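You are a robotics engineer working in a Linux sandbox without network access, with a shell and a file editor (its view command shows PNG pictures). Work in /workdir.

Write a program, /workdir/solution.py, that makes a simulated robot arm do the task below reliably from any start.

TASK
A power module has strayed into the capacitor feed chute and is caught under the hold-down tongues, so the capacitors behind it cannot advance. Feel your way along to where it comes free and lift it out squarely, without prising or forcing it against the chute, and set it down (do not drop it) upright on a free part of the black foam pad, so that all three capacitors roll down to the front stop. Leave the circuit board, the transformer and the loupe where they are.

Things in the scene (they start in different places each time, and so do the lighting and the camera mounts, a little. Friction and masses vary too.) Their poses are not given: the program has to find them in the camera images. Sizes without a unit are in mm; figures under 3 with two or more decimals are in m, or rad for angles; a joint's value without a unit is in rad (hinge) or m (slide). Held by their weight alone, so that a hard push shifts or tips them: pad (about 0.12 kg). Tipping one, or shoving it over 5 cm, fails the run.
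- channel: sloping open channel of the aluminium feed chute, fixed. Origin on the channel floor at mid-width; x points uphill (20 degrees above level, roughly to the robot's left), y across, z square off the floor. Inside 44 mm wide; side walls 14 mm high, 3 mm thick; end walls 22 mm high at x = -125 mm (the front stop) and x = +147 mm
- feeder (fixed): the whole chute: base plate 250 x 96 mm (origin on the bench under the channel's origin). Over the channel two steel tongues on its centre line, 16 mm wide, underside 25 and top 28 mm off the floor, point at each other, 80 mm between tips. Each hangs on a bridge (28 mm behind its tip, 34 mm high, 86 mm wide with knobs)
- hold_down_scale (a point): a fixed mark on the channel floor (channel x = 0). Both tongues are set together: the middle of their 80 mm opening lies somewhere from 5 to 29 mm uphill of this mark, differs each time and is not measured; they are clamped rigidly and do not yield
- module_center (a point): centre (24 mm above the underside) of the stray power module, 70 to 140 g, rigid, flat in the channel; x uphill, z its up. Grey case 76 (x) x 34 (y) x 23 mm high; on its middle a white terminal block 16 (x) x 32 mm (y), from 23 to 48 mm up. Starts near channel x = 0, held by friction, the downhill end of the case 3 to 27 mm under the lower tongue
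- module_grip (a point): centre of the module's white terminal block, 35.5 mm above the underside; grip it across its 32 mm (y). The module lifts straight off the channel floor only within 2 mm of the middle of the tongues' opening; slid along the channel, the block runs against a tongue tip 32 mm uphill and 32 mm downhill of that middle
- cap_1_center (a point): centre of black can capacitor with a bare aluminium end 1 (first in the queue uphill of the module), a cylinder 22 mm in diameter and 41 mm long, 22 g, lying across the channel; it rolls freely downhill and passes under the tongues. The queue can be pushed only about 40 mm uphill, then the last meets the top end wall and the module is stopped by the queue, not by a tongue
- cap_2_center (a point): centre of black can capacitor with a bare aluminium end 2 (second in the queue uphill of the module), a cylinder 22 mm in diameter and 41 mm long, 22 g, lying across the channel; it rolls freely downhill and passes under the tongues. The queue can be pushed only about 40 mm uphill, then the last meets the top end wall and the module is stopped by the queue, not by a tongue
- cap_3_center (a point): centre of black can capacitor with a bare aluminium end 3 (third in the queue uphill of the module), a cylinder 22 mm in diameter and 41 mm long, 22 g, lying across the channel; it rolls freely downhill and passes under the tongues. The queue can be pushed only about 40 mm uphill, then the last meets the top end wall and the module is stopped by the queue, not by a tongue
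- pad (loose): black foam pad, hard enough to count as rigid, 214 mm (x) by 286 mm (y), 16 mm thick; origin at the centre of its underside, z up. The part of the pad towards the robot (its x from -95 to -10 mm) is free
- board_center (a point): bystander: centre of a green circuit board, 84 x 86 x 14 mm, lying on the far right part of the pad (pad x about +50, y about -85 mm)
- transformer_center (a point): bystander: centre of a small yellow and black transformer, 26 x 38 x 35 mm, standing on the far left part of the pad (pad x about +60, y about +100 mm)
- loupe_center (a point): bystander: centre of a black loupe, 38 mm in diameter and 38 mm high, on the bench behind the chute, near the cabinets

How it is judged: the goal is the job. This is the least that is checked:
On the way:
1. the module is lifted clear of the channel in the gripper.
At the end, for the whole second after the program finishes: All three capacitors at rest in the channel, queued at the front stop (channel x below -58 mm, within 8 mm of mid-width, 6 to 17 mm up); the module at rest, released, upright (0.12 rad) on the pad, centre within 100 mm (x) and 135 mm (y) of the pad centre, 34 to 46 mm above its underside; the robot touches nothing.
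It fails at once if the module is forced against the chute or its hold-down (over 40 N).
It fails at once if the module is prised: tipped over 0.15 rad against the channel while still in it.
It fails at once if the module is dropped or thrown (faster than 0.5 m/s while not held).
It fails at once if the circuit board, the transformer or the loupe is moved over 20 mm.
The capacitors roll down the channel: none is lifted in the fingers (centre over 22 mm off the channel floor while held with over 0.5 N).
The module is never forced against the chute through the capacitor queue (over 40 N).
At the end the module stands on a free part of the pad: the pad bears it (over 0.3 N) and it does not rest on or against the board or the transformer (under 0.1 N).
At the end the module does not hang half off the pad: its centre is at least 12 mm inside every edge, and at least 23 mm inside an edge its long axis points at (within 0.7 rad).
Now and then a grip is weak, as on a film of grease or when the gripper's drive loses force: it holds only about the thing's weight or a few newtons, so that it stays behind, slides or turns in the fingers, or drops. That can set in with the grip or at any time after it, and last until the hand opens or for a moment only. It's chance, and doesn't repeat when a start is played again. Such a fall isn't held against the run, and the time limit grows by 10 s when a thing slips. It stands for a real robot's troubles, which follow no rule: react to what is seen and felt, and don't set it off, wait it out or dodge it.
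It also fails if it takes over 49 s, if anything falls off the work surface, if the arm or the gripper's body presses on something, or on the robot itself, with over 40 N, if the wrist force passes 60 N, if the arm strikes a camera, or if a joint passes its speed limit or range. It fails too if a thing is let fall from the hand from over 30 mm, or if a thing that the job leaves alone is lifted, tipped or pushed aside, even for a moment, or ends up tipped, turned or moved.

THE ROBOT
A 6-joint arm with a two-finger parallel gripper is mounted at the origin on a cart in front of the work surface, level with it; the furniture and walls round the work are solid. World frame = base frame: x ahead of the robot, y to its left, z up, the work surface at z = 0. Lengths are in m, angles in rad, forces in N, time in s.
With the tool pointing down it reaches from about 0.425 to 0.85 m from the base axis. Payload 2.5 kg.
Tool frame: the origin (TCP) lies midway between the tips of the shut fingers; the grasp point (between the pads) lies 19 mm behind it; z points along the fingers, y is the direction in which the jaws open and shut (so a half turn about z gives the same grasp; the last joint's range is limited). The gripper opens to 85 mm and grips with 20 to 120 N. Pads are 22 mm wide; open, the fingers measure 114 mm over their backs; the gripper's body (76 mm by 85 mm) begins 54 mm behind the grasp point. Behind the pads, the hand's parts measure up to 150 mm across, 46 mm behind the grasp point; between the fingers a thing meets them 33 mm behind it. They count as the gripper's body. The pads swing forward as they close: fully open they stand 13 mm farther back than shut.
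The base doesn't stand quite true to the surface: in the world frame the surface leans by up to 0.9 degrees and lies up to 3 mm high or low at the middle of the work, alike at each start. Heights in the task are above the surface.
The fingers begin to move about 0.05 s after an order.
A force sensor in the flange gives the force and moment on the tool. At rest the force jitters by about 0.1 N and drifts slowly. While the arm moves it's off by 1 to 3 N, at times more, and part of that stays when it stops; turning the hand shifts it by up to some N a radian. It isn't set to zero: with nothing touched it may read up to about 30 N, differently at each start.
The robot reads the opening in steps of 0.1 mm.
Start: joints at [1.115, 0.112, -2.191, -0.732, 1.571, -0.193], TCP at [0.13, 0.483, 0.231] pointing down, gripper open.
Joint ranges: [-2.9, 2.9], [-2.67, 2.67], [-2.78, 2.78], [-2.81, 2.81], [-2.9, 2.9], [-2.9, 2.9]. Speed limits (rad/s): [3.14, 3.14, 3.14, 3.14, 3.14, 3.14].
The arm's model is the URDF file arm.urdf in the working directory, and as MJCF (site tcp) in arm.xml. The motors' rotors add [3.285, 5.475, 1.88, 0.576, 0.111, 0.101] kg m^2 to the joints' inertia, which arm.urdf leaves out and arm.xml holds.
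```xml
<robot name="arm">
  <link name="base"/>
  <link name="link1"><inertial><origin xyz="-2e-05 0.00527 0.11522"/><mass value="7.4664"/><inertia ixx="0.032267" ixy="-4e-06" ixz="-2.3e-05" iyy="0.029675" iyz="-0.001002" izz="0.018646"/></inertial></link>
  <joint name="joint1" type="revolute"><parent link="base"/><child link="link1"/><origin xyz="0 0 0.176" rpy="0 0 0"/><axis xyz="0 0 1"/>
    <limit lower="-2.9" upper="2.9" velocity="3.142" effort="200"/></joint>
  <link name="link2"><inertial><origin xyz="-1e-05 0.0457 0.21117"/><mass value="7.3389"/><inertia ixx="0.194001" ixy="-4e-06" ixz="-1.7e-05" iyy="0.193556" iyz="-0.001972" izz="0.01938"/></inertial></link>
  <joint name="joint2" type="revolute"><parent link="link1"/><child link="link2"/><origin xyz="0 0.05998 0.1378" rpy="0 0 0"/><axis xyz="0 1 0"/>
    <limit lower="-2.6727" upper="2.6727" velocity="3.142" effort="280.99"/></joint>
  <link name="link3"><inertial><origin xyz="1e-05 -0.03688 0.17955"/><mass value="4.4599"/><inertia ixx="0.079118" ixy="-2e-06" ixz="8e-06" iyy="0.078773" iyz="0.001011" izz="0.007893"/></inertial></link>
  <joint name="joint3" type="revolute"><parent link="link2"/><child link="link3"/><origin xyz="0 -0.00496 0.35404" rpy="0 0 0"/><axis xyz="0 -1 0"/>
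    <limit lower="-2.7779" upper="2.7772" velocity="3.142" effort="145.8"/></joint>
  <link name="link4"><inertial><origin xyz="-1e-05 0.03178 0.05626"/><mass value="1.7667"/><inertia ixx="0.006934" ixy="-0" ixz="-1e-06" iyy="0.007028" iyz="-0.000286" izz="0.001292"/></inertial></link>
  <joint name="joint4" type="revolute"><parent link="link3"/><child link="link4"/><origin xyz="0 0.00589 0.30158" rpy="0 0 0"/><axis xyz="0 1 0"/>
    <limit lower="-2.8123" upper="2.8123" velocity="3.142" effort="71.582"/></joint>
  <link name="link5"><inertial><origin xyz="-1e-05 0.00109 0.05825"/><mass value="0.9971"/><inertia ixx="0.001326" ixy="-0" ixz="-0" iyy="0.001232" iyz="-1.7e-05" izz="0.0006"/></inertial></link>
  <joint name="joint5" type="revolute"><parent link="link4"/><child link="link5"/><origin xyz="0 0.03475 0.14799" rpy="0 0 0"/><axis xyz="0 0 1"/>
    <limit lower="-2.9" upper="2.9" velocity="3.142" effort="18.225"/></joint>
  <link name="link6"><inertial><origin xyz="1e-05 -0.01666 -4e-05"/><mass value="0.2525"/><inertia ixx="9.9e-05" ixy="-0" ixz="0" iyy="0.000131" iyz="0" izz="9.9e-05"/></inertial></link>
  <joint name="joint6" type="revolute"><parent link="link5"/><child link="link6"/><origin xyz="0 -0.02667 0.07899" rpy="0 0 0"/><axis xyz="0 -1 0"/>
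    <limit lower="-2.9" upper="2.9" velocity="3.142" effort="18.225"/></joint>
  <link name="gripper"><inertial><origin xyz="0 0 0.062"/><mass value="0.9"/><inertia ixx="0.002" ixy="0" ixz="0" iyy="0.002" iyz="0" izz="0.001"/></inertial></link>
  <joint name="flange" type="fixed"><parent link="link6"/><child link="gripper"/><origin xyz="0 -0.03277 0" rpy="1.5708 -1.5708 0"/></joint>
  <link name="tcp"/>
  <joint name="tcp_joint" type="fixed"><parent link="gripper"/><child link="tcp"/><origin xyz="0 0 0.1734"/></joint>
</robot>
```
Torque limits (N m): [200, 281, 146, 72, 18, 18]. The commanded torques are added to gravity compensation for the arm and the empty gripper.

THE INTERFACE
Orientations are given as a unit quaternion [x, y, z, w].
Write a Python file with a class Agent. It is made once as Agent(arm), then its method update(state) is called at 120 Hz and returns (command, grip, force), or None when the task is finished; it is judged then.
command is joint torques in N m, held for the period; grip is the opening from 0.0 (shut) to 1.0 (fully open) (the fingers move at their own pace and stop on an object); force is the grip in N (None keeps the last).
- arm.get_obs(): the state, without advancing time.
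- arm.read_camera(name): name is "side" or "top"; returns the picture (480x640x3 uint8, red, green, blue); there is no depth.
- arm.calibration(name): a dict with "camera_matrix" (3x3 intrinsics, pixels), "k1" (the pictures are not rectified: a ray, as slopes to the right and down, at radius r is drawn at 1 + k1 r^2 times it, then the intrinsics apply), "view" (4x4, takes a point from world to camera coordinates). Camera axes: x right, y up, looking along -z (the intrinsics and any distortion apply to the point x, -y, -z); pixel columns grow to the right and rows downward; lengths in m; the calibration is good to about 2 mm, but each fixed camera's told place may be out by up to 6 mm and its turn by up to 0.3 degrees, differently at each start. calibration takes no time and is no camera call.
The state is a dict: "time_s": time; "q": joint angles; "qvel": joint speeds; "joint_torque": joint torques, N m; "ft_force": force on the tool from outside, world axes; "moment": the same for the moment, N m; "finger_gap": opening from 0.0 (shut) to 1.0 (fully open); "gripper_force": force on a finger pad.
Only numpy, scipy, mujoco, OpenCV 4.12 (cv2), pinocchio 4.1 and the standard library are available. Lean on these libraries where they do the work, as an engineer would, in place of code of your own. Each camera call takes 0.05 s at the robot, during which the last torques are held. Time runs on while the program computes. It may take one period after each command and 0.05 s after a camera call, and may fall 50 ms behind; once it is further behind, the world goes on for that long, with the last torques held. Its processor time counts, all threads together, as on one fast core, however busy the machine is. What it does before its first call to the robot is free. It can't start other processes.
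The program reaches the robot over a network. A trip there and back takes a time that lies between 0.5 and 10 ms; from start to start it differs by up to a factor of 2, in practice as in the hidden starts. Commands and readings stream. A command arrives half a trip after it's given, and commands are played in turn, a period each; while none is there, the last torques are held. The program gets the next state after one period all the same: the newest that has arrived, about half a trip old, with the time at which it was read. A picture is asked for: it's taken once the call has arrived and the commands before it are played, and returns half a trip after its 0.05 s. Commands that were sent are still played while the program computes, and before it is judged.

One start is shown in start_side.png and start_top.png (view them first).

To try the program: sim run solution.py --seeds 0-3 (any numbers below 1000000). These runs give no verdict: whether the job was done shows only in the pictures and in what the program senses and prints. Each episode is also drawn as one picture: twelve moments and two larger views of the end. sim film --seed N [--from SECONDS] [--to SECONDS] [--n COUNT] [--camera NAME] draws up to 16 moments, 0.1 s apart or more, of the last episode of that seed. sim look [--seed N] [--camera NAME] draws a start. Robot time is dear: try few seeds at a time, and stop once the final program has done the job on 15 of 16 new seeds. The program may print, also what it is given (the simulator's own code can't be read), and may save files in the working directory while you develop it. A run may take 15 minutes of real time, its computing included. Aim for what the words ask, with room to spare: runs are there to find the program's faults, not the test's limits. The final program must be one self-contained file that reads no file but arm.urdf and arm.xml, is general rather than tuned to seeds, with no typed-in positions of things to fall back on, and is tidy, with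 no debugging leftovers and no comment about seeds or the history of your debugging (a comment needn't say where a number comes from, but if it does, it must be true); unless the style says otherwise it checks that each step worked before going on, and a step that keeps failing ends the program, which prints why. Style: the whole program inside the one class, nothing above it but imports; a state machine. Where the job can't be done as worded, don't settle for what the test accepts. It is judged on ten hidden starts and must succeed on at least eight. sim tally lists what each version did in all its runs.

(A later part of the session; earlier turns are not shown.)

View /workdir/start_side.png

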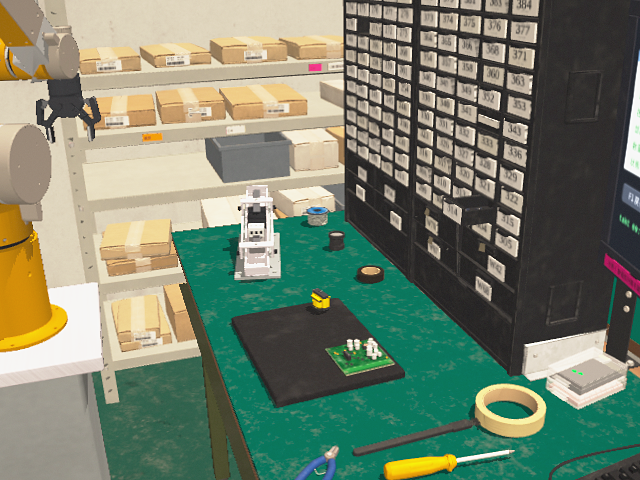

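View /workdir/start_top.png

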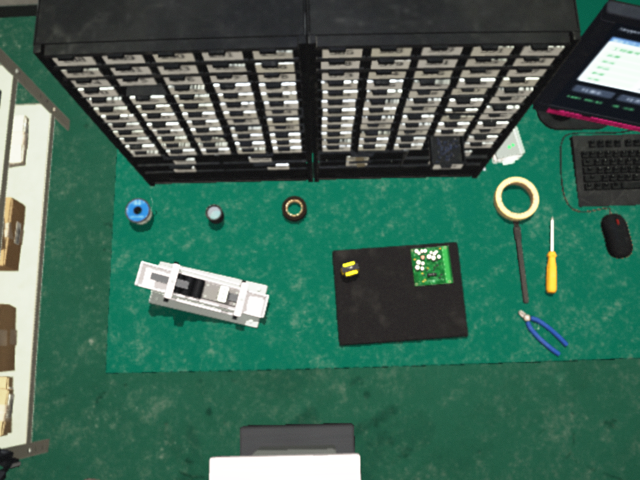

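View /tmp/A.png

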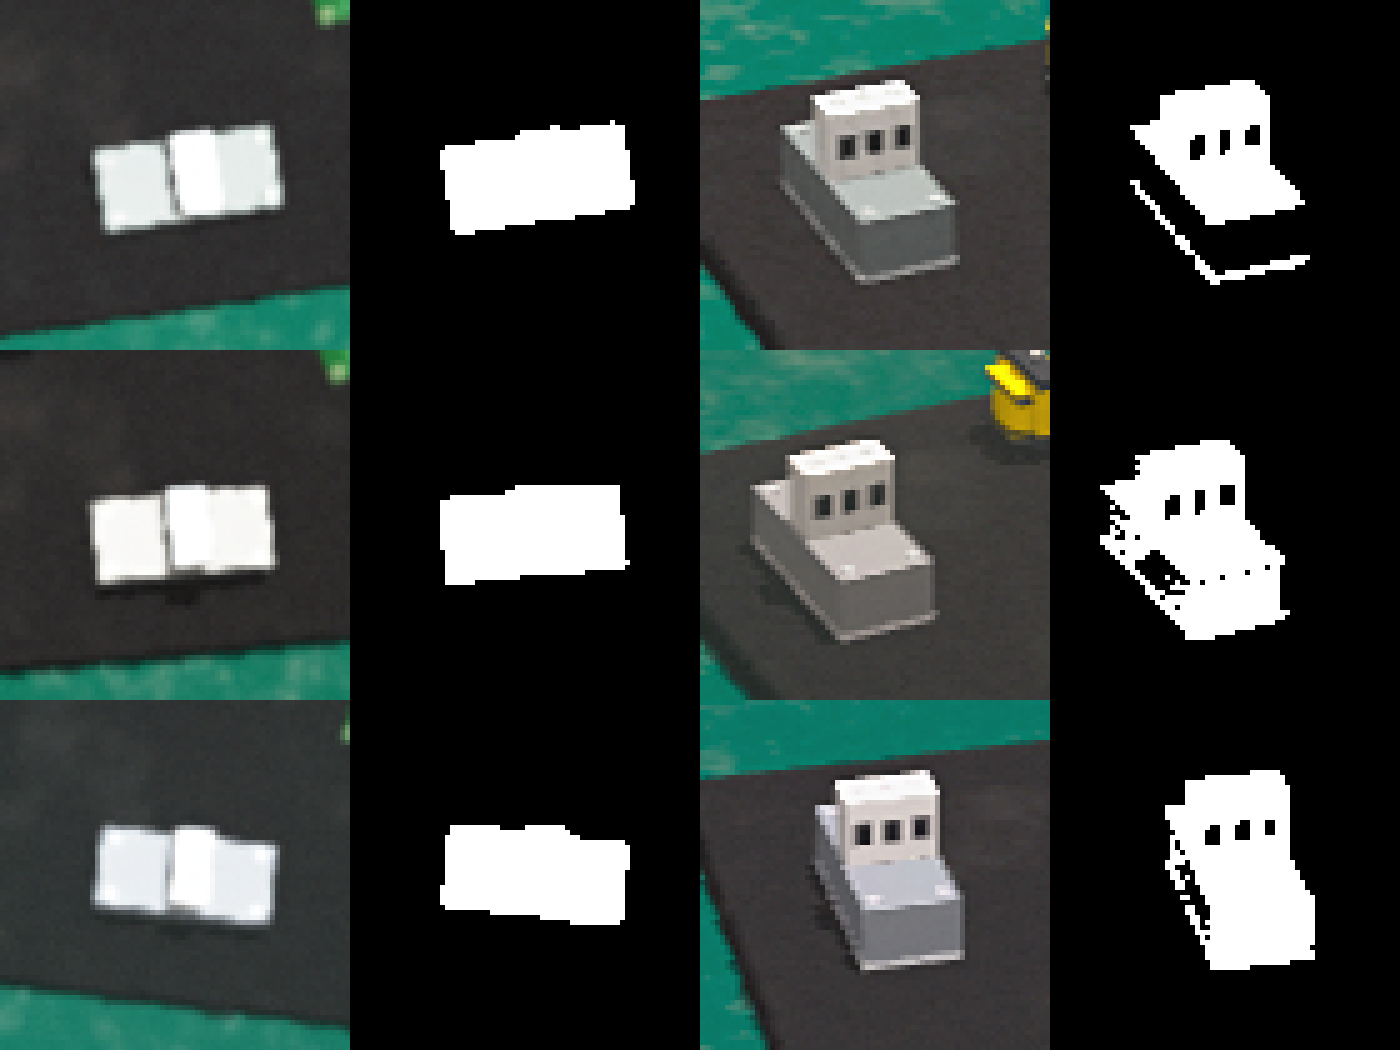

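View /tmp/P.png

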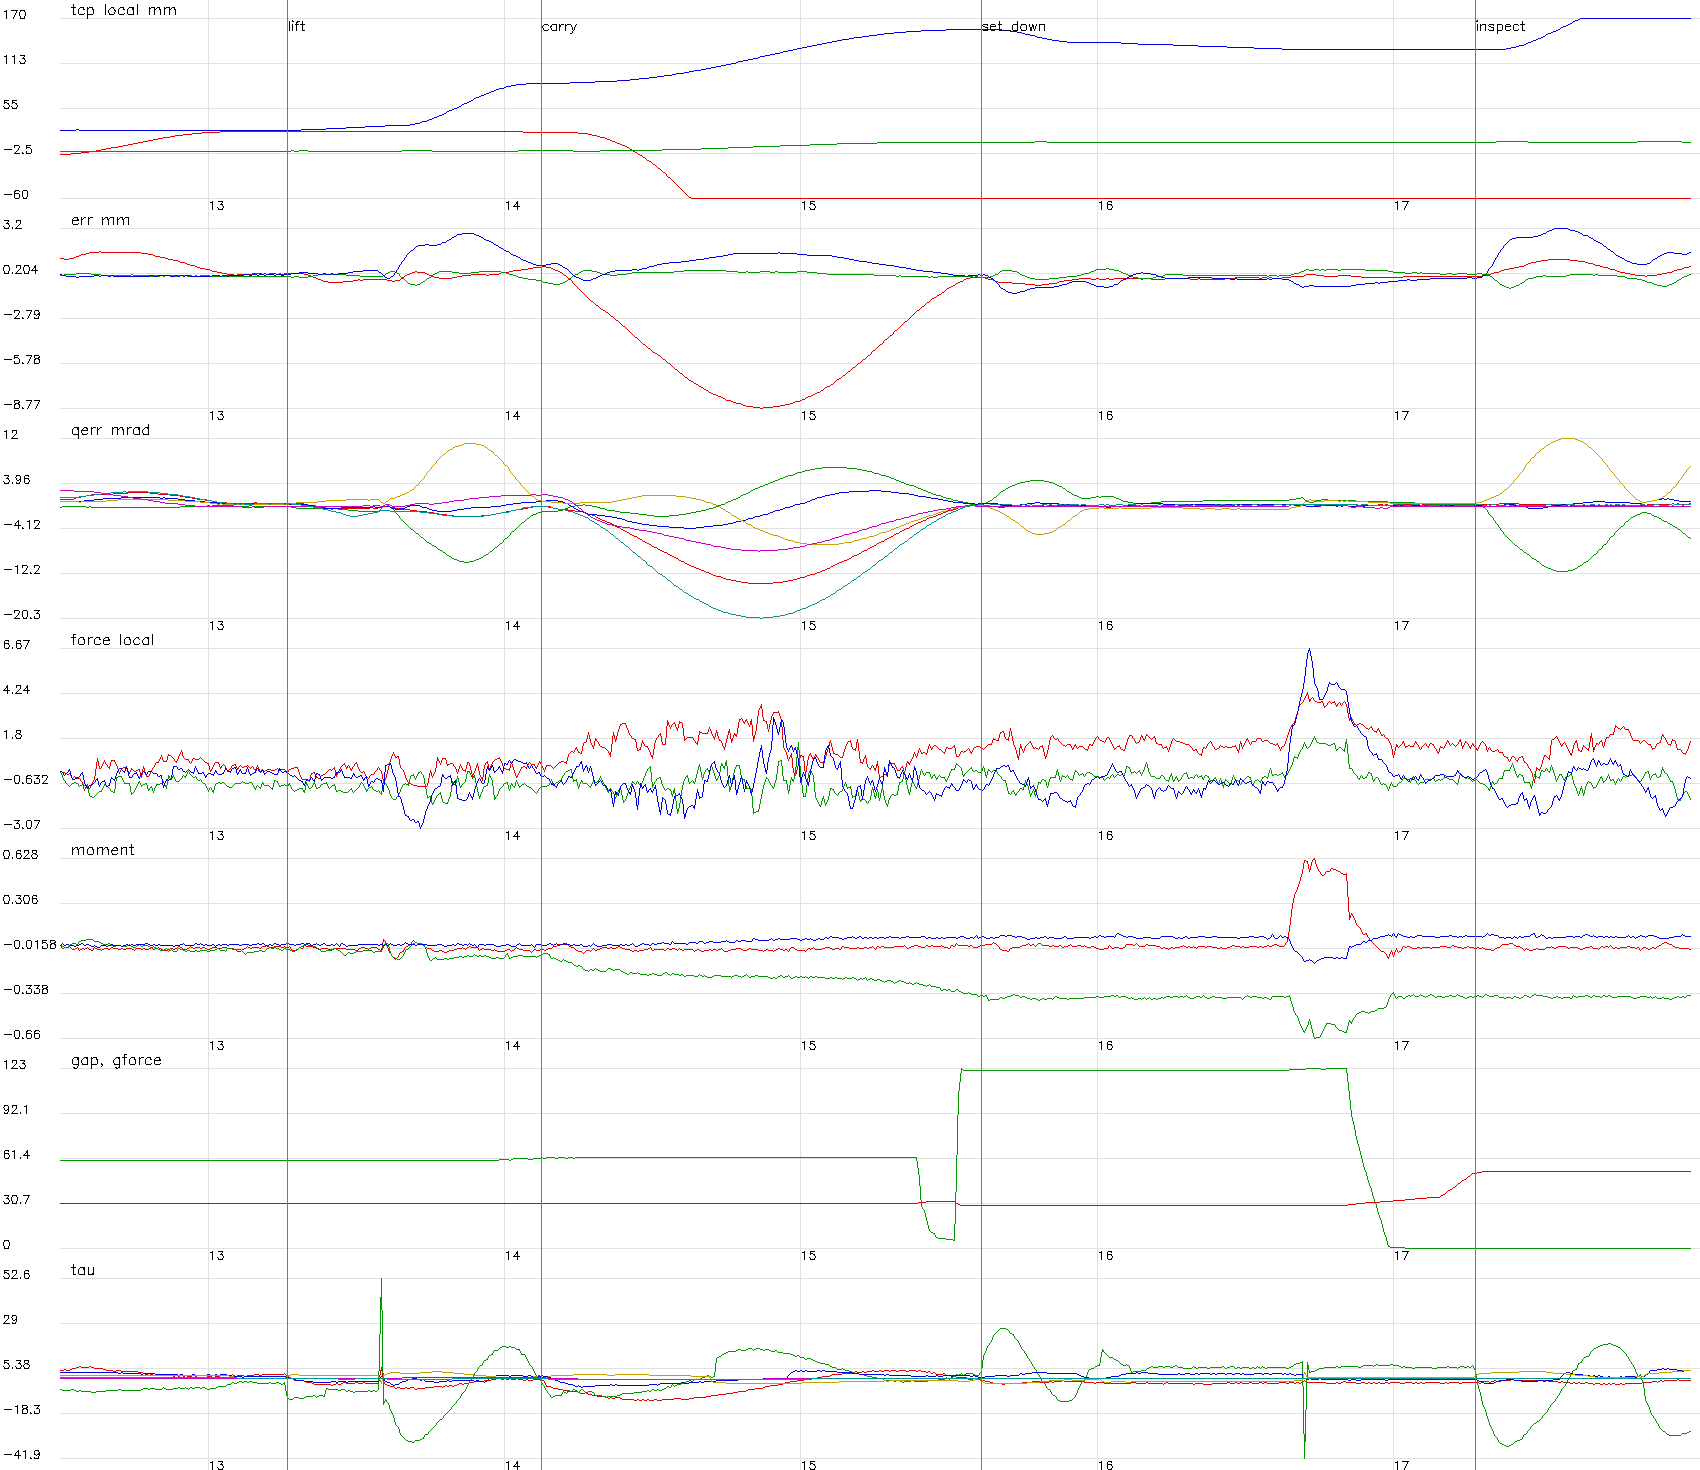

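```bash
cd /workdir; python - <<'E'
s=open('solution.py').read()
def rep(a,b):
    global s
    assert s.count(a)==1,(a,s.count(a)); s=s.replace(a,b)
rep('''        for name, picture in pictures.items():
            brighter = cv2.subtract(picture[..., 0], self.first_pictures[name][..., 0]) > 30
''','''        for name, contrast in (("top", 30), ("side", 12)):
            brighter = cv2.subtract(pictures[name][..., 0], self.first_pictures[name][..., 0]) > contrast
''')
rep("            if side is None:\n","            if side is None or np.linalg.norm(side.mean(0) - aim) > 25:\n")
rep("LIGHT_GRIP, FIRM_GRIP, HARD_GRIP = 20.0, 60.0, 120.0","FIRM_GRIP, HARD_GRIP = 60.0, 120.0")
rep("        self.force_order = self.LIGHT_GRIP\n","")
open('solution.py','w').write(s)
E
rm logs/540_107.pkl; python tm.py logs/*.pkl | grep -v "fit -\?1.57"
cat > inj.sh <<'E'
# usage: inj.sh seed state delay  -- opens the hand a little, once, to test recovery
cat solution.py devtail.py > inj.py
cat >> inj.py <<F

_B2 = Agent
class Agent(_B2):
    t0 = None
    def update(s, obs):
        out = super().update(obs)
        if s.t0 is None and s.state == "$2": s.t0 = obs['time_s'] + $3
        if out and s.t0 and 0 < obs['time_s'] - s.t0 < 0.22:
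            return out[0], 0.034 / 0.085, out[2]
        return out
F
sim run inj.py --seeds $1
E
sh inj.sh 11 carry 0.68; sh inj.sh 12 lift 0.55
```

```text
logs/497_99.pkl (np.float64(-0.1243), np.float64(-0.06419999999999995)) -0.05869999999999982 True
   fit 0 [ 0.4511 -0.2614  1.4284 -0.0261  1.7371] 0.3556482647713676
[-0.05    0.0272] 1.0
logs/514_177.pkl (np.float64(-0.1238), np.float64(-0.07869999999999996)) -0.07419999999999984 True
   fit 0 [ 0.4995 -0.2653  1.5103 -0.5634 -0.0004] 0.4155069327093159
[-0.0515  0.0265] 1.0
logs/515_112.pkl (np.float64(-0.1238), np.float64(-0.07419999999999996)) -0.06919999999999983 True
   fit 0 [ 0.4917 -0.2324  1.3759  3.5012  3.4709] 0.4742560027481624
[-0.0507  0.0272] 1.0
logs/524_183.pkl (np.float64(-0.1243), np.float64(-0.06819999999999996)) -0.06369999999999983 True
   fit 0 [ 0.4566 -0.2516  1.541  -5.1592 -1.6689] 0.41746426198017694
[-0.0518  0.0287] 1.0
logs/530_113.pkl (np.float64(-0.1243), np.float64(-0.06419999999999995)) -0.06019999999999982 True
   fit 0 [ 0.5133 -0.2475  1.4973  0.8519  4.2442] 0.43620456514045725
[-0.0487  0.0273] 1.0
logs/537_171.pkl (np.float64(-0.1248), np.float64(-0.06169999999999994)) -0.05719999999999982 True
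   fit 0 [ 0.4599 -0.2385  1.6661  4.333   2.5727] 0.8102222204196831
[-0.0504  0.0262] 1.0
logs/547_160.pkl (np.float64(-0.1243), np.float64(-0.07919999999999996)) -0.07619999999999984 True
   fit 0 [ 0.4451 -0.2544  1.3796  2.1798  3.7367] 0.44511648451363556
[-0.0527  0.0289] 1.0
logs/552_132.pkl (np.float64(-0.12329999999999999), np.float64(-0.05919999999999994)) -0.05619999999999982 True
   fit 0 [ 0.4766 -0.2538  1.414  -2.631   0.4785] 0.5334694148214711
[-0.0529  0.0299] 1.0
logs/559_103.pkl (np.float64(-0.1238), np.float64(-0.07069999999999996)) -0.06669999999999983 True
   fit 0 [ 0.4692 -0.2854  1.7564 -0.3813  1.0435] 2.1420594027127495
Failure('the module is not to be seen lying free')
logs/561_111.pkl (np.float64(-0.1243), np.float64(-0.08119999999999997)) -0.07619999999999984 True
   fit 0 [ 0.4893 -0.2352  1.7232  7.8915  0.6044] 0.4420629696773704
[-0.0535  0.0277] 1.0
seed 11: ran (30.17 s)
  peaks (forces smoothed over 0.04 s; joint_speed as a share of its limit): {'wrist_N': 7.16, 'joint_speed': 0.51}
  printed:
    [0.00] look
    [0.11] survey
    [7.98] grip
    [10.12] find_stop
    [11.37] centre
    [12.47] lift
    [13.33] carry
    The grip sags in state 'carry': gripping harder.
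    Setback in state 'carry': the module has slipped out of the fingers.
    [14.37] inspect
       fit 0 [ 0.4669 -0.0975  1.1953 -1.8804 11.8733] 0.9799408715822021
       fit 1.5707963267948966 [ 0.4537 -0.0927  1.2205  0.1268 11.1661] 1.4835872237877723
       fit -1.5707963267948966 [ 0.4786 -0.1     1.3457 -7.5495 10.3856] 1.7778269220636482
    [17.83] pick_up
    [22.44] carry
    [23.26] set_down
    [25.19] inspect
       fit 0 [ 0.4478 -0.2214  1.4326 -3.2001  5.401 ] 0.4435712710771157
       fit 1.5707963267948966 [ 0.434  -0.219   1.4448 -2.7393  4.8769] 1.714228989685354
       fit -1.5707963267948966 [ 0.4602 -0.2226  1.45   -4.5036  4.9858] 1.7537138920708364
    The module stands on the pad and the capacitors are at the front stop.
    [28.68] done
    logs/492_129.pkl [ 7.5733 -0.1602  4.2692] mid 28.8 stop err -0.1 [-0.0488  0.0279]
seed 11 drawn, picture: /workdir/pics/film_22_11.png
1 run
seed 12: ran (18.0 s)
  peaks (forces smoothed over 0.04 s; joint_speed as a share of its limit): {'wrist_N': 6.87, 'joint_speed': 0.53}
  printed:
    [0.00] look
    [0.11] survey
    [8.75] grip
    [10.89] find_stop
    [12.12] centre
    [13.22] lift
    The grip sags in state 'lift': gripping harder.
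    [14.09] carry
    Setback in state 'carry': the module has slipped out of the fingers.
    [14.13] inspect
    Gave up in state 'inspect': the module is not to be seen lying free.
    logs/510_179.pkl [-1.9718 -4.2292  4.8008] mid 26.3 stop err -0.0 [-0.554   0.2145]
seed 12 drawn, picture: /workdir/pics/film_23_12.png
1 run
```

```bash
cd /workdir; python masks.py logs/559_103.pkl logs/537_171.pkl; sim film --seed 11 --from 13.8 --to 22.5 --n 12; cat > chv.py <<'E'
import sys
exec(open('tv.py').read().split('for k')[0])
T=[]
for f in sys.argv[1:]:
    D=pickle.load(open(f,'rb'));P=D['pics']
    a=Agent(Arm({n:(None,c) for n,c in D['cams'].items()}));a.__dict__.update(D['v']);row=[]
    for p in P[2:4]:
        x,y=a.project(p[1],a.seen_origin).astype(int)-[80,55]
        row+=[cv2.resize(p[2][y:y+110,x:x+160,::-1],None,fx=5,fy=5,interpolation=cv2.INTER_CUBIC)]
    T.append(np.hstack(row))
cv2.imwrite('/tmp/B.png',np.vstack(T))
E
python chv.py logs/510_179.pkl logs/492_129.pkl
```

View /tmp/A.png

View /tmp/B.png

```text
picture: /workdir/pics/part_0_11.png
```

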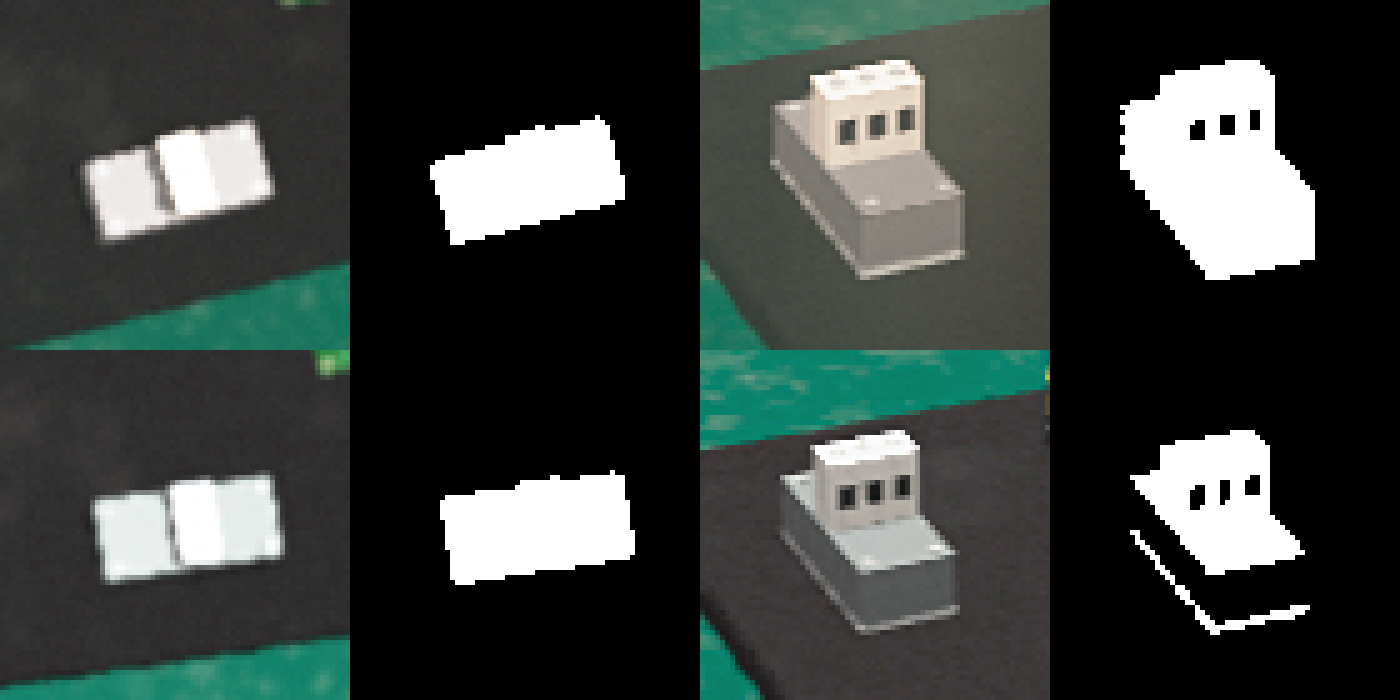

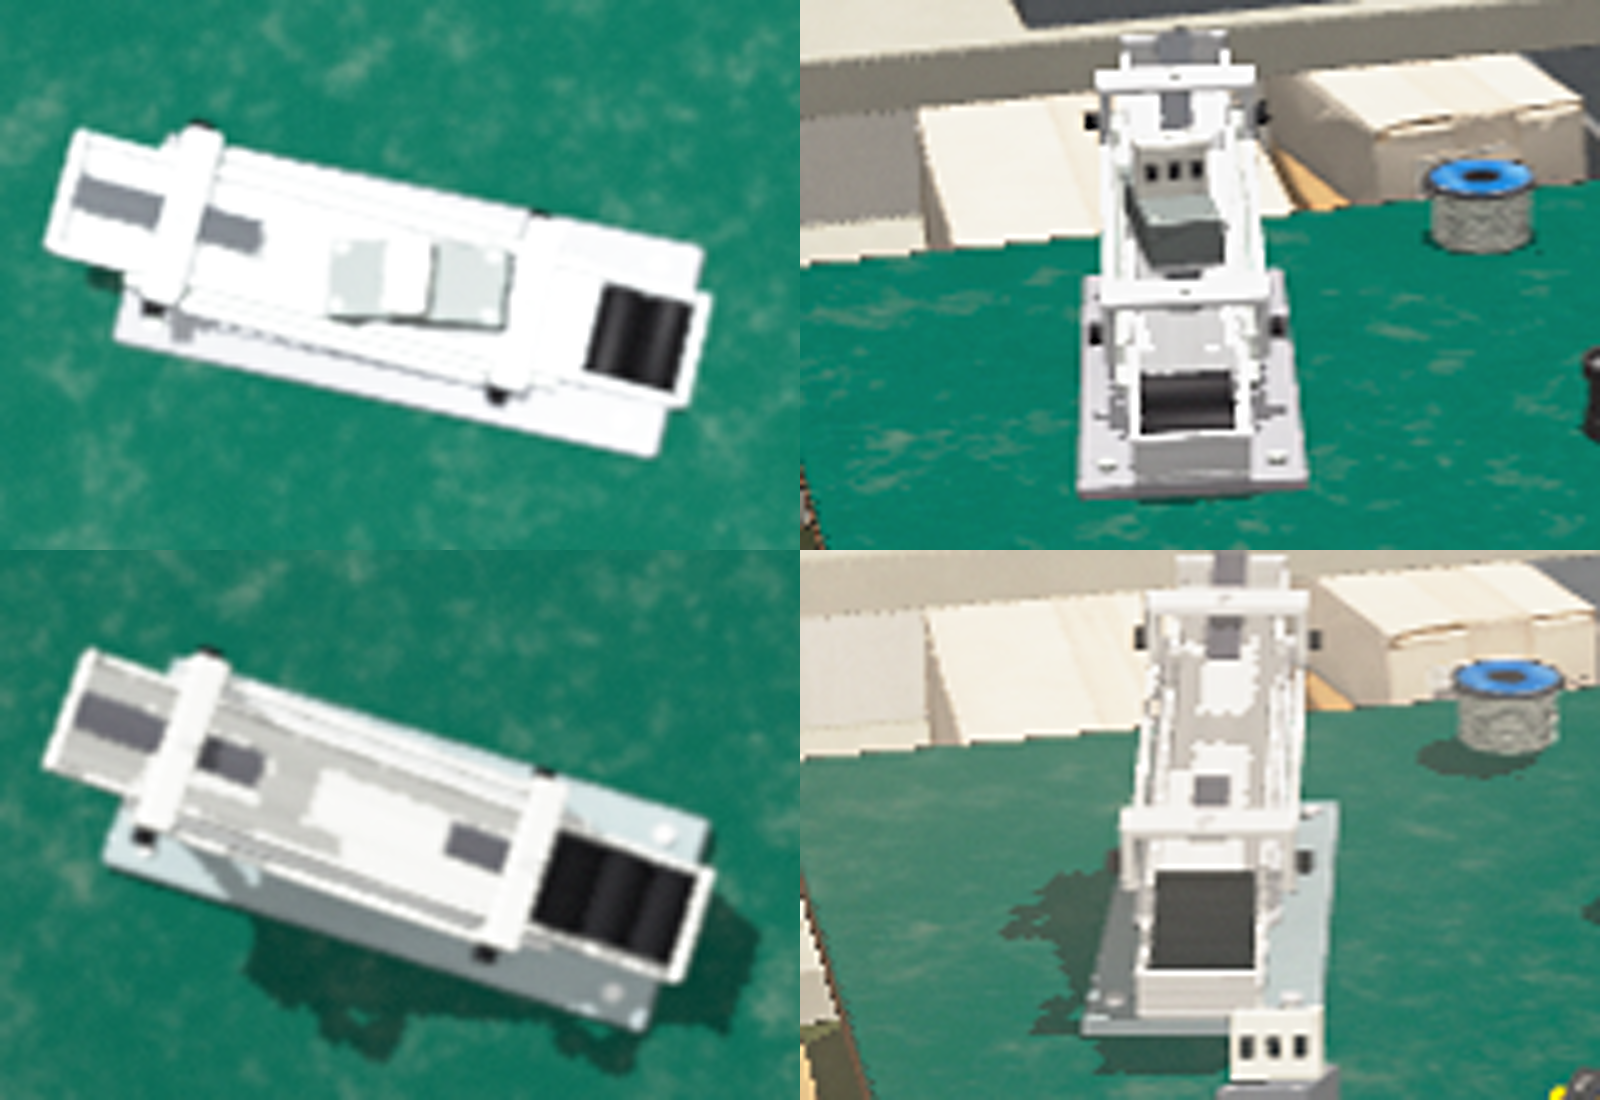

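```bash
cd /workdir; cat > /tmp/h.py <<'E'
import sys;sys.path.insert(0,'.')
exec(open('tv.py').read().split('for k')[0])
def holes(a,pic,z):
    xs,ys=np.arange(-.15,.11,.001),np.arange(-.05,.05,.001)
    pts=np.stack(np.broadcast_arrays(xs,ys[:,None],z),-1)
    px=a.project('side',pts@a.axes.T+a.seen_origin).astype(np.float32)
    L=cv2.remap(cv2.cvtColor(pic,cv2.COLOR_RGB2GRAY),px,None,cv2.INTER_LINEAR).astype(np.float32)
    L=cv2.blur(L,(3,1))
    sc=np.min([np.roll(L,k,0) for k in(-14,-5,5,14)],0)-np.max([np.roll(L,k,0) for k in(-10,0,10)],0)
    r,c=np.unravel_index(sc.argmax(),sc.shape);s2=sc.copy();s2[max(r-8,0):r+8,max(c-12,0):c+12]=-999
    return np.array([xs[c],ys[r]]),sc.max(),s2.max(),L
T=[]
for f in sorted(glob.glob('logs/*.pkl')):
    D=pickle.load(open(f,'rb'));P=D['pics']
    a=Agent(Arm({n:(None,c) for n,c in D['cams'].items()}));a.__dict__.update(D['v'])
    h=holes(a,P[1][2],.0355);g=holes(a,P[3][2],.056)
    d=P[-1][2][...,0].astype(int)-P[1][2][...,0];x,y=a.project('side',a.pad_origin).astype(int)
    print(f,h[0]-[a.middle-.04,0],h[1:3],g[:3],'pad diff',np.percentile(d[y-25:y+25,x-50:x+50],[10,50,70]))
    T.append(np.hstack([h[3],g[3]]))
    if '559' in f: cv2.imwrite('/tmp/B.png',np.clip(d*5+128,0,255).astype(np.uint8))
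cv2.imwrite('/tmp/A.png',cv2.resize(np.vstack(T[:6]).astype(np.uint8),None,fx=2,fy=2))
E
python /tmp/h.py
```

View /tmp/A.png

View /tmp/B.png

```text
logs/492_129.pkl [ 0.0132 -0.005 ] (np.float32(111.333336), np.float32(51.33333)) (array([ 0.035, -0.037]), np.float32(19.666672), np.float32(15.666672)) pad diff [-2.  2.  3.]
logs/497_99.pkl [-0.0013 -0.002 ] (np.float32(101.33334), np.float32(49.33333)) (array([0.077, 0.005]), np.float32(3.3333435), np.float32(2.0)) pad diff [-2.  0.  2.]
logs/510_179.pkl [0.0027 0.008 ] (np.float32(89.333336), np.float32(4.0)) (array([0.008, 0.01 ]), np.float32(97.66667), np.float32(16.0)) pad diff [-2.  1.  2.]
logs/514_177.pkl [-0.0018 -0.002 ] (np.float32(69.66667), np.float32(13.0)) (array([-0.099, -0.007]), np.float32(7.0), np.float32(6.6666718)) pad diff [-1.  2.  3.]
logs/515_112.pkl [0.0092 0.005 ] (np.float32(135.33334), np.float32(34.0)) (array([-0.04 ,  0.005]), np.float32(149.66667), np.float32(37.0)) pad diff [-2.  0.  1.]
logs/524_183.pkl [-0.0073 -0.007 ] (np.float32(73.33333), np.float32(23.333328)) (array([-0.092,  0.023]), np.float32(10.333328), np.float32(10.0)) pad diff [-3.  0.  1.]
logs/530_113.pkl [ 0.0092 -0.004 ] (np.float32(121.33334), np.float32(75.66667)) (array([ 0.016, -0.04 ]), np.float32(9.999992), np.float32(1.6666565)) pad diff [-3.  0.  1.]
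logs/537_171.pkl [0.0042 0.007 ] (np.float32(88.66667), np.float32(38.0)) (array([ 0.109, -0.038]), np.float32(4.6666565), np.float32(4.0)) pad diff [-2.  1.  2.]
logs/547_160.pkl [0.0122 0.003 ] (np.float32(94.666664), np.float32(34.333336)) (array([ 0.086, -0.021]), np.float32(8.333328), np.float32(4.9999924)) pad diff [-2.  0.  1.]
logs/552_132.pkl [ 0.0032 -0.003 ] (np.float32(79.666664), np.float32(7.0)) (array([-0.103,  0.001]), np.float32(1.3333359), np.float32(1.0)) pad diff [-1.  1.  3.]
logs/559_103.pkl [0.0097 0.004 ] (np.float32(86.33333), np.float32(34.33333)) (array([ 0.042, -0.04 ]), np.float32(11.0), np.float32(8.3333435)) pad diff [ 0.  6. 11.]
logs/561_111.pkl [0.0052 0.014 ] (np.float32(61.000008), np.float32(12.0)) (array([-0.15 ,  0.044]), np.float32(10.0), np.float32(4.999996)) pad diff [-2.  1.  3.]
```

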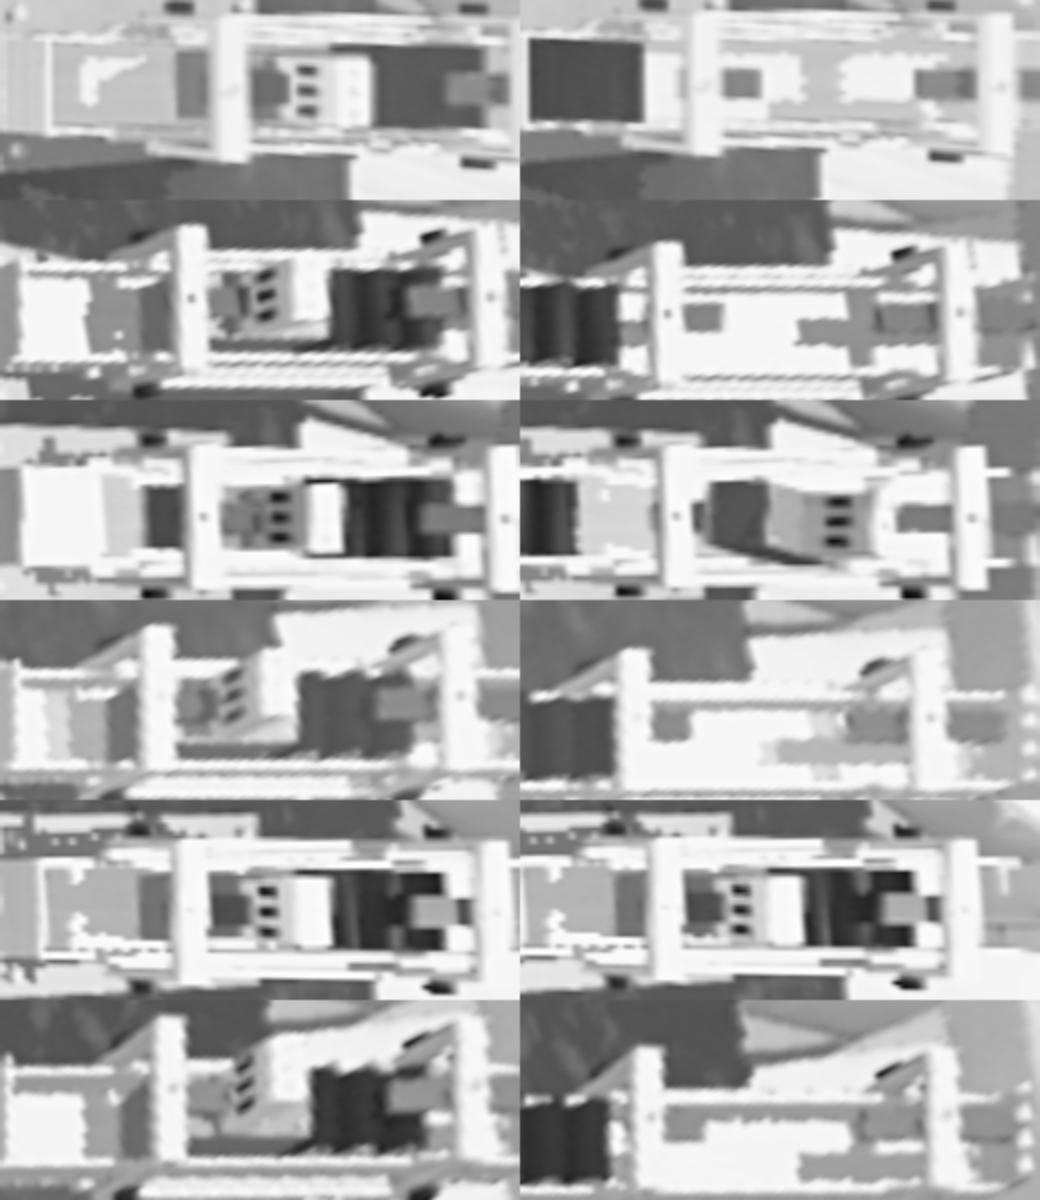

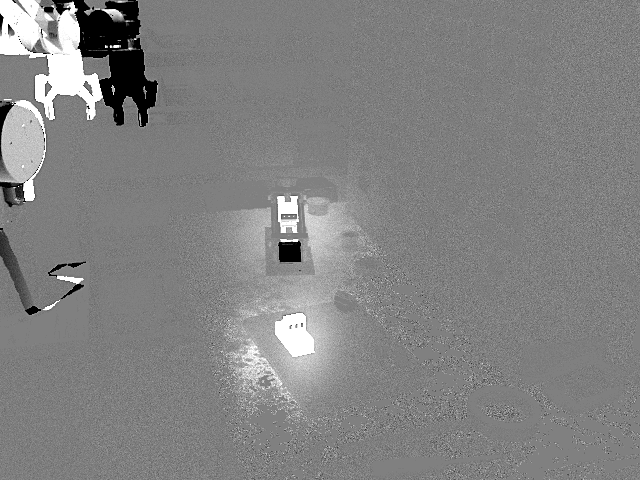

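```bash
cd /workdir; python - <<'E'
from plot import *
D,L,G=load('logs/492_129.pkl');q=G('q');T=G('tool');p=G('tcp')
for i in range(0,len(q),400): print(q[i].round(2),(np.arctan2(T[i,1,1],T[i,0,1])-np.arctan2(p[i,1],p[i,0])).round(2))
s=open('solution.py').read()
def rep(a,b,n=1):
    global s
    assert s.count(a)==n,(a,s.count(a)); s=s.replace(a,b)
rep('''    A step that goes wrong leads to inspect (by way of put_back while the module is still
    in the channel). That state finds the module again and goes on with grip (it is in the
    channel), pick_up (it is somewhere else) or done (the job is finished).
''','''    A step that goes wrong leads to inspect, by way of put_back while the module is still in
    the channel, or halt if it has fallen. Inspect finds the module again and goes on with
    grip (it lies in the channel), pick_off (on top of the chute), pick_up (on the bench or
    the wrong part of the pad) or done.
''')
rep('''slipped out of the fingers", "inspect")''','''slipped out of the fingers", "halt")''')
rep("    BLOCK_WIDTH, BLOCK_TOP = 0.032, 0.048\n","    BLOCK_HALF_LENGTH, BLOCK_WIDTH, BLOCK_TOP = 0.008, 0.032, 0.048\n    HOLE_HEIGHT = 0.0355\n    PERCH_HEIGHT = 0.022  # rough height of the underside when it rests on a tongue or on capacitors\n")
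rep('''        aside = Rotation.from_euler("z", -0.3).as_matrix()
        self.parking = aside @ self.tcp, aside @ self.tool
''','''        holes = self.find_wire_holes(self.first_pictures["side"], self.HOLE_HEIGHT)
        self.side_error = None if holes is None else holes - [self.module_x - self.BLOCK_HALF_LENGTH, 0]
        self.parking = Rotation.from_euler("z", -0.3).apply(self.tcp)
''')
rep('''        yield from self.move(self.at(bridge, 0, 0.09), self.tool_for(self.axes), arc=True)
''','''        yield from self.move(self.at(bridge, 0, 0.09), self.axes, arc=True)
''')
rep("self.tool_for(self.axes), arc=True)","self.axes, arc=True)")
rep("self.tool_for(lengthwise))","lengthwise)")
rep("self.tool_for(self.module_axes), arc","self.module_axes, arc")
rep('''    def carry(self):
''','''    def halt(self):
        """Bring the empty hand smoothly to rest."""
        twist = self.kinematics(self.q_ref)[2] @ self.qvel_ref * self.DT
        for share in np.linspace(1, 0, 18):
            self.goal = self.goal + share * twist[:3]
            self.goal_tool = Rotation.from_rotvec(share * twist[3:]).as_matrix() @ self.goal_tool
            yield
        return "inspect"

    def carry(self):
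''')
rep('''self.feel(-self.UP, 0.021, settle=0.05)):
                print("The pad was not felt: the module has slid up in the fingers.")''','''self.feel(-self.UP, 0.026, settle=0.05)):
                print("The pad was not felt at its height: the module slides in the fingers.")''')
rep('''        position, tool = self.parking
        if self.goal[2] < 0.16:
            yield from self.move(np.r_[self.goal[:2], 0.17])
        yield from self.move(position, tool, arc=True)
''','''        if self.goal[2] < self.TRAVEL_HEIGHT - 0.01:
            yield from self.move(np.r_[self.goal[:2], self.TRAVEL_HEIGHT])
        yield from self.move(self.parking, self.lengthwise_on_pad, arc=True)
''')
rep("    MAX_GRIPS = 4\n","    TRAVEL_HEIGHT = 0.17\n    MAX_GRIPS = 4\n")
rep('''        lengthwise = self.pad_axes @ Rotation.from_euler("z", np.pi / 2).as_matrix()
''','')
rep("self.UP, lengthwise)","self.UP, self.lengthwise_on_pad)")
rep('''yaw - np.pi / 2).as_matrix()
''','''yaw - np.pi / 2).as_matrix()
        self.lengthwise_on_pad = Rotation.from_euler("z", yaw).as_matrix()
''')
rep('''        if self.module_x is not None:
            return "grip"
''','''        self.perch = self.find_perched_module(pictures["side"])
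        if self.perch is not None:
            return "pick_off"
        if self.module_x is not None:
            return "grip"
''')
rep('''    def pick_up(self):
        """Take the module from where it has landed."""
''','''    def pick_off(self):
        """Take the module off the top of the chute, where it lies between level and the slope."""
        axes = self.axes @ Rotation.from_euler("y", self.SLOPE / 2).as_matrix()
        grasp = self.at(*self.perch) + self.GRIP_HEIGHT * self.axes[:, 2]
        self.gap_order = self.FULL_GAP
        yield from self.move(grasp + 0.06 * axes[:, 2], axes, arc=True)
        yield from self.take_block(grasp)
        if not (yield from self.try_move(grasp + 0.045 * axes[:, 2], force=7.0, speed=0.04)):
            raise self.Setback("the module is caught on the chute", "put_back")
        return "carry"

    def pick_up(self):
        """Take the module from where it stands on the bench or the pad."""
''')
rep('''        self.gap_order = self.WORK_GAP
        yield from self.move(np.r_[grasp[:2], 0.17],''','''        self.gap_order = self.WORK_GAP + 0.008
        yield from self.move(np.r_[grasp[:2], self.TRAVEL_HEIGHT],''')
rep("self.ramp_gap(self.BLOCK_WIDTH - 0.004, 0.35)","self.ramp_gap(self.BLOCK_WIDTH - 0.004, speed=0.07)")
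rep("self.ramp_gap(self.BLOCK_WIDTH + 0.003, 0.4)","self.ramp_gap(self.gap + 0.005, speed=0.012)")
rep('''    def ramp_gap(self, gap, seconds):
        for self.gap_order in np.linspace(self.gap_order, gap, round(seconds / self.DT)):
            yield
''','''    def ramp_gap(self, gap, speed):
        for order in np.linspace(self.gap_order, gap, round(abs(gap - self.gap_order) / speed / self.DT)):
            self.gap_order = order
            yield
''')
rep('''    def try_move(self, position, tool=None, force=COLLISION_FORCE, speed=0.3, arc=False):
        """Move straight, or in an arc round the base. False if stopped by the given force."""
''','''    def try_move(self, position, axes=None, force=COLLISION_FORCE, speed=0.3, arc=False):
        """Move straight or in an arc round the base, turning to face axes. False if stopped by force."""
''')
rep("turn = np.zeros(3) if tool is None else Rotation.from_matrix(tool @ start_tool.T).as_rotvec()","turn = np.zeros(3) if axes is None else self.turn_to(axes, bearings[1] - bearings[0])")
rep("def move(self, position, tool=None, arc=False):\n        if not (yield from self.try_move(position, tool,","def move(self, position, axes=None, arc=False):\n        if not (yield from self.try_move(position, axes,")
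i=s.index("    def tool_for(");j=s.index("    # -----",i)
s=s[:i]+'''    def turn_to(self, axes, base_turn):
        """The shortest turn, within the last joint's range, to point down a frame's z and close along its y."""
        turns = [Rotation.from_matrix(axes * signs @ self.goal_tool.T).as_rotvec()
                 for signs in ([1, -1, -1], [-1, 1, -1])]
        return min(turns, key=lambda turn: (abs(self.q_ref[5] + base_turn - turn[2]) > 2.6, np.linalg.norm(turn)))

'''+s[j:]
i=s.index("        xs, ys = np.arange(-0.130");j=s.index("        dark = light")
s=s[:i]+'''        xs, ys = np.arange(-0.130, 0.147, 0.0005), np.r_[-0.015:-0.011:3j, 0.011:0.015:3j]
        light = self.rectify("top", picture, xs, ys, z).mean(0)
'''+s[j:]
rep('''    def capacitor_run(self''','''    def rectify(self, camera, picture, xs, ys, z):
        """Brightness over a grid (rows y, columns x) at height z in the channel's frame."""
        points = np.stack(np.broadcast_arrays(xs, ys[:, None], z), -1)
        pixels = self.project(camera, points @ self.axes.T + self.seen_origin).astype(np.float32)
        grey = cv2.cvtColor(picture, cv2.COLOR_RGB2GRAY)
        return cv2.remap(grey, pixels, None, cv2.INTER_LINEAR).astype(np.float32)

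    def capacitor_run(self''')
rep('''    def queue_is_at_front_stop(''','''    def find_wire_holes(self, picture, z):
        """Channel x and y of the block's three dark holes, if the side view shows them, taken to be at height z."""
        xs, ys = np.arange(-0.150, 0.110, 0.001), np.arange(-0.050, 0.050, 0.001)
        light = cv2.blur(self.rectify("side", picture, xs, ys, z), (3, 1))
        contrast = (np.min([np.roll(light, mm, 0) for mm in (-14, -5, 5, 14)], 0)
                    - np.max([np.roll(light, mm, 0) for mm in (-10, 0, 10)], 0))
        row, column = np.unravel_index(contrast.argmax(), contrast.shape)
        return np.array([xs[column], ys[row]]) if contrast[row, column] > 40 else None

    def find_perched_module(self, picture):
        """The middle of the module's underside (channel frame) if it lies on the chute, off the floor."""
        raised = self.find_wire_holes(picture, self.PERCH_HEIGHT + self.HOLE_HEIGHT)
        flat = self.find_wire_holes(picture, self.HOLE_HEIGHT)
        if raised is None or flat is None or self.side_error is None:
            return None
        to_middle = [self.BLOCK_HALF_LENGTH, 0] - self.side_error
        if self.module_x is not None and (flat + to_middle)[0] < self.module_x + 0.008:
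            return None
        return np.r_[raised + to_middle, self.PERCH_HEIGHT]

    def queue_is_at_front_stop(''')
i=s.index("    def find_loose_module(")
s=s[:i]+'''    def new_and_bright(self, camera, picture, contrast):
        """Mask of what has grown brighter than its surroundings since the first picture."""
        change = cv2.addWeighted(picture[..., 0], 1, self.first_pictures[camera][..., 0], -1, 128)
        brighter = cv2.subtract(change, cv2.medianBlur(change, 81)) > contrast
        solid = cv2.morphologyEx(brighter.astype(np.uint8), cv2.MORPH_OPEN, np.ones((3, 3)))
        return cv2.morphologyEx(solid, cv2.MORPH_CLOSE, np.ones((7, 7)))

    def fit_module(self, top, side, centre, yaw, roll):
        """Fit the module, resting at a given roll, to its outlines. Returns misfit in pixels, origin and axes."""
        floor = self.PAD_TOP if np.all(np.abs(self.on_pad(np.r_[centre, 0])) < [0.107, 0.143]) else 0.0

        def pose(p):
            axes = Rotation.from_euler("ZX", [p[2], roll]).as_matrix()
            return np.r_[p[:2], floor - self.module_boxes(0, axes)[..., 2].min()], axes

        def misfit(p):
            # p[3:] is the side camera's error in pixels. Shade and clutter make its outline the less exact one.
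            boxes = self.module_boxes(*pose(p))
            return np.r_[self.outline_distance("top", boxes, top) - 0.5,
                         0.3 * self.outline_distance("side", boxes, side + p[3:]), 0.1 * p[3:]]

        start = np.r_[centre, yaw, 0, 0]
        start[:2] -= 0.02 * pose(start)[1][:2, 2]
        fit = least_squares(misfit, start, x_scale=[0.002, 0.002, 0.05, 1, 1], loss="soft_l1", ftol=1e-3)
        print('   fit', roll, fit.x, np.mean(np.abs(fit.fun)))
        return np.mean(np.abs(fit.fun)), *pose(fit.x)

    def find_loose_module(self, pictures):
        """Origin and axes of the module on the bench or the pad, upright or on its side."""
        side_outlines = self.outlines(self.new_and_bright("side", pictures["side"], 14))
        fits = []
        for top, centre, yaw in self.oblongs(self.new_and_bright("top", pictures["top"], 30), 0.03, 0.076, 0.042, 0.7):
            in_channel = np.all(np.abs(self.local(np.r_[centre, self.CHANNEL_HEIGHT])[:2]) < [0.13, 0.04])
            aim = self.project("side", np.r_[centre, 0.03])
            nearby = [outline for outline in side_outlines if np.linalg.norm(outline.mean(0) - aim) < 25]
            if nearby and not in_channel:
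                side = max(nearby, key=len)
                fits += [self.fit_module(top, side, centre, yaw, roll) for roll in (0, np.pi / 2, -np.pi / 2)]
        best = min(fits, key=lambda fit: fit[0], default=None)
        if best is None or best[0] > 0.8:
            raise self.Failure("the module is not to be seen in a place where it can be gripped")
        return best[1:]
'''
open('solution.py','w').write(s)
E
sed -i 's/pics={p\[1\]:p\[2\] for p in P\[-2:\]}/pics={p[1]:p[2] for p in (P[2:4] if "492" in f else P[-2:])}/' tm.py; python tm.py logs/*.pkl
```

```text
[ 1.12  0.12 -2.2  -0.73  1.57 -0.19] -1.57
[ 0.08  0.58 -2.28 -1.41  1.89 -1.19] -0.67
[ 0.17  0.71 -2.19 -1.49  1.88 -1.09] -0.75
[-0.12  0.67 -2.41 -1.57  1.91 -1.39] -0.52
[-0.1   0.4  -2.39 -1.29  1.91 -1.37] -0.53
[ 0.22  0.17 -2.26 -0.86  1.58 -0.96] -0.81
[-0.4   0.45 -2.38 -1.26  1.57 -1.6 ] -0.17
[-0.64  0.67 -2.32 -1.42  1.57 -2.07] 0.31
[-0.52  0.27 -2.27 -0.96  1.57 -1.91] 0.15
logs/492_129.pkl (np.float64(-0.12329999999999999), np.float64(-0.05719999999999994)) -0.05319999999999982 True
   fit 0 [ 0.4669 -0.0975  1.2014 -1.9658 13.2018] 0.49405063381093683
   fit 1.5707963267948966 [ 0.4536 -0.0927  1.2164  0.1911 11.2919] 0.8423270664939428
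   fit -1.5707963267948966 [ 0.4783 -0.1024  1.182  -1.3587 13.0291] 0.989970065659302
[-0.0478  0.1532] 1.0
logs/497_99.pkl (np.float64(-0.1243), np.float64(-0.06419999999999995)) -0.05869999999999982 True
   fit 0 [ 0.451  -0.2615  1.4385  0.0325  1.7704] 0.2549414105376782
   fit 1.5707963267948966 [ 0.437  -0.2585  1.4278 -0.4994  1.1944] 1.0124724928599305
   fit -1.5707963267948966 [ 0.4644 -0.2627  1.4417 -0.0601  0.7501] 1.0324080058152758
[-0.05   0.027] 1.0
logs/510_179.pkl (np.float64(-0.1243), np.float64(-0.08069999999999997)) -0.05569999999999982 False
Failure('the module is not to be seen in a place where it can be gripped')
logs/514_177.pkl (np.float64(-0.1238), np.float64(-0.07869999999999996)) -0.07419999999999984 True
   fit 0 [ 0.4995 -0.2654  1.518  -0.5176 -0.0074] 0.2970114410403207
   fit 1.5707963267948966 [ 0.4854 -0.2635  1.5027 -1.0725 -0.5749] 0.9895470967732104
   fit -1.5707963267948966 [ 0.5114 -0.2658  1.4704 -3.9794 -0.2931] 1.0048791884481831
[-0.0515  0.0264] 1.0
logs/515_112.pkl (np.float64(-0.1238), np.float64(-0.07419999999999996)) -0.06919999999999983 True
   fit 0 [ 0.4917 -0.2325  1.3849  3.5259  3.4709] 0.3461050519242081
   fit 1.5707963267948966 [ 0.4781 -0.2294  1.4036  2.9764  3.083 ] 0.8420000758299848
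   fit -1.5707963267948966 [ 0.5035 -0.2342  1.3885  2.8765  2.9017] 0.9347950550706455
[-0.0507  0.0271] 1.0
logs/524_183.pkl (np.float64(-0.1243), np.float64(-0.06819999999999996)) -0.06369999999999983 True
   fit 0 [ 0.4566 -0.2516  1.5456 -5.1483 -1.6784] 0.3133988762056682
   fit 1.5707963267948966 [ 0.4427 -0.2499  1.5409 -5.503  -2.378 ] 1.0670479512985254
   fit -1.5707963267948966 [ 0.4696 -0.2518  1.5101 -7.6619 -1.9749] 1.053353254664736
[-0.0518  0.0287] 0.9999999999999999
logs/530_113.pkl (np.float64(-0.1243), np.float64(-0.06419999999999995)) -0.06019999999999982 True
   fit 0 [ 0.5133 -0.2476  1.5074  0.9009  4.2555] 0.322262019416991
   fit 1.5707963267948966 [ 0.4994 -0.2461  1.5099  0.1086  3.8229] 0.9095101149547037
   fit -1.5707963267948966 [ 0.5252 -0.2482  1.4825 -2.1212  4.1613] 0.9251515494502452
[-0.0487  0.0272] 1.0
logs/537_171.pkl (np.float64(-0.1248), np.float64(-0.06169999999999994)) -0.05719999999999982 True
   fit 0 [ 0.46   -0.2386  1.6945  3.8993  2.9239] 0.46670183615987076
   fit 1.5707963267948966 [ 0.4458 -0.239   1.6924  1.5832  2.8881] 1.0496761343600283
   fit -1.5707963267948966 [ 0.4727 -0.2362  1.6349  1.9952  1.6876] 1.0107923304901294
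[-0.0504  0.0261] 1.0
logs/547_160.pkl (np.float64(-0.1243), np.float64(-0.07919999999999996)) -0.07619999999999984 True
   fit 0 [ 0.4451 -0.2544  1.3803  2.1889  3.7466] 0.3237880026597846
   fit 1.5707963267948966 [ 0.4319 -0.2504  1.3309  1.4096  3.1773] 0.9109643345524155
   fit -1.5707963267948966 [ 0.4577 -0.2563  1.3761  1.6485  3.0882] 0.9668164757625869
[-0.0527  0.0288] 1.0
logs/552_132.pkl (np.float64(-0.12329999999999999), np.float64(-0.05919999999999994)) -0.05619999999999982 True
   fit 0 [ 0.4766 -0.2538  1.4227 -2.6765  0.5239] 0.36893564849727273
   fit 1.5707963267948966 [ 0.463  -0.2507  1.4307 -3.5939  0.0462] 0.918986710108798
   fit -1.5707963267948966 [ 0.4891 -0.255   1.4292 -2.8874 -0.5112] 0.9544426437973197
[-0.0529  0.0299] 1.0
logs/559_103.pkl (np.float64(-0.1238), np.float64(-0.07069999999999996)) -0.06669999999999983 True
   fit 0 [ 0.4691 -0.2848  1.7126  2.2194  4.3763] 0.25008214513548677
   fit 1.5707963267948966 [ 0.4548 -0.2855  1.6918  2.302   2.8129] 1.072180624380769
   fit -1.5707963267948966 [ 0.4819 -0.2828  1.6345 -1.2039  4.3323] 1.019597002677701
[-0.0525  0.0295] 1.0
logs/561_111.pkl (np.float64(-0.1243), np.float64(-0.08119999999999997)) -0.07619999999999984 True
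   fit 0 [ 0.4893 -0.2353  1.7315  7.8674  0.6216] 0.34026924195532116
   fit 1.5707963267948966 [ 0.4753 -0.2367  1.7321  6.9447 -0.3482] 1.003528790898568
   fit -1.5707963267948966 [ 0.5017 -0.2335  1.6909  5.055   0.7348] 0.9706230092384331
[-0.0534  0.0275] 1.0
```

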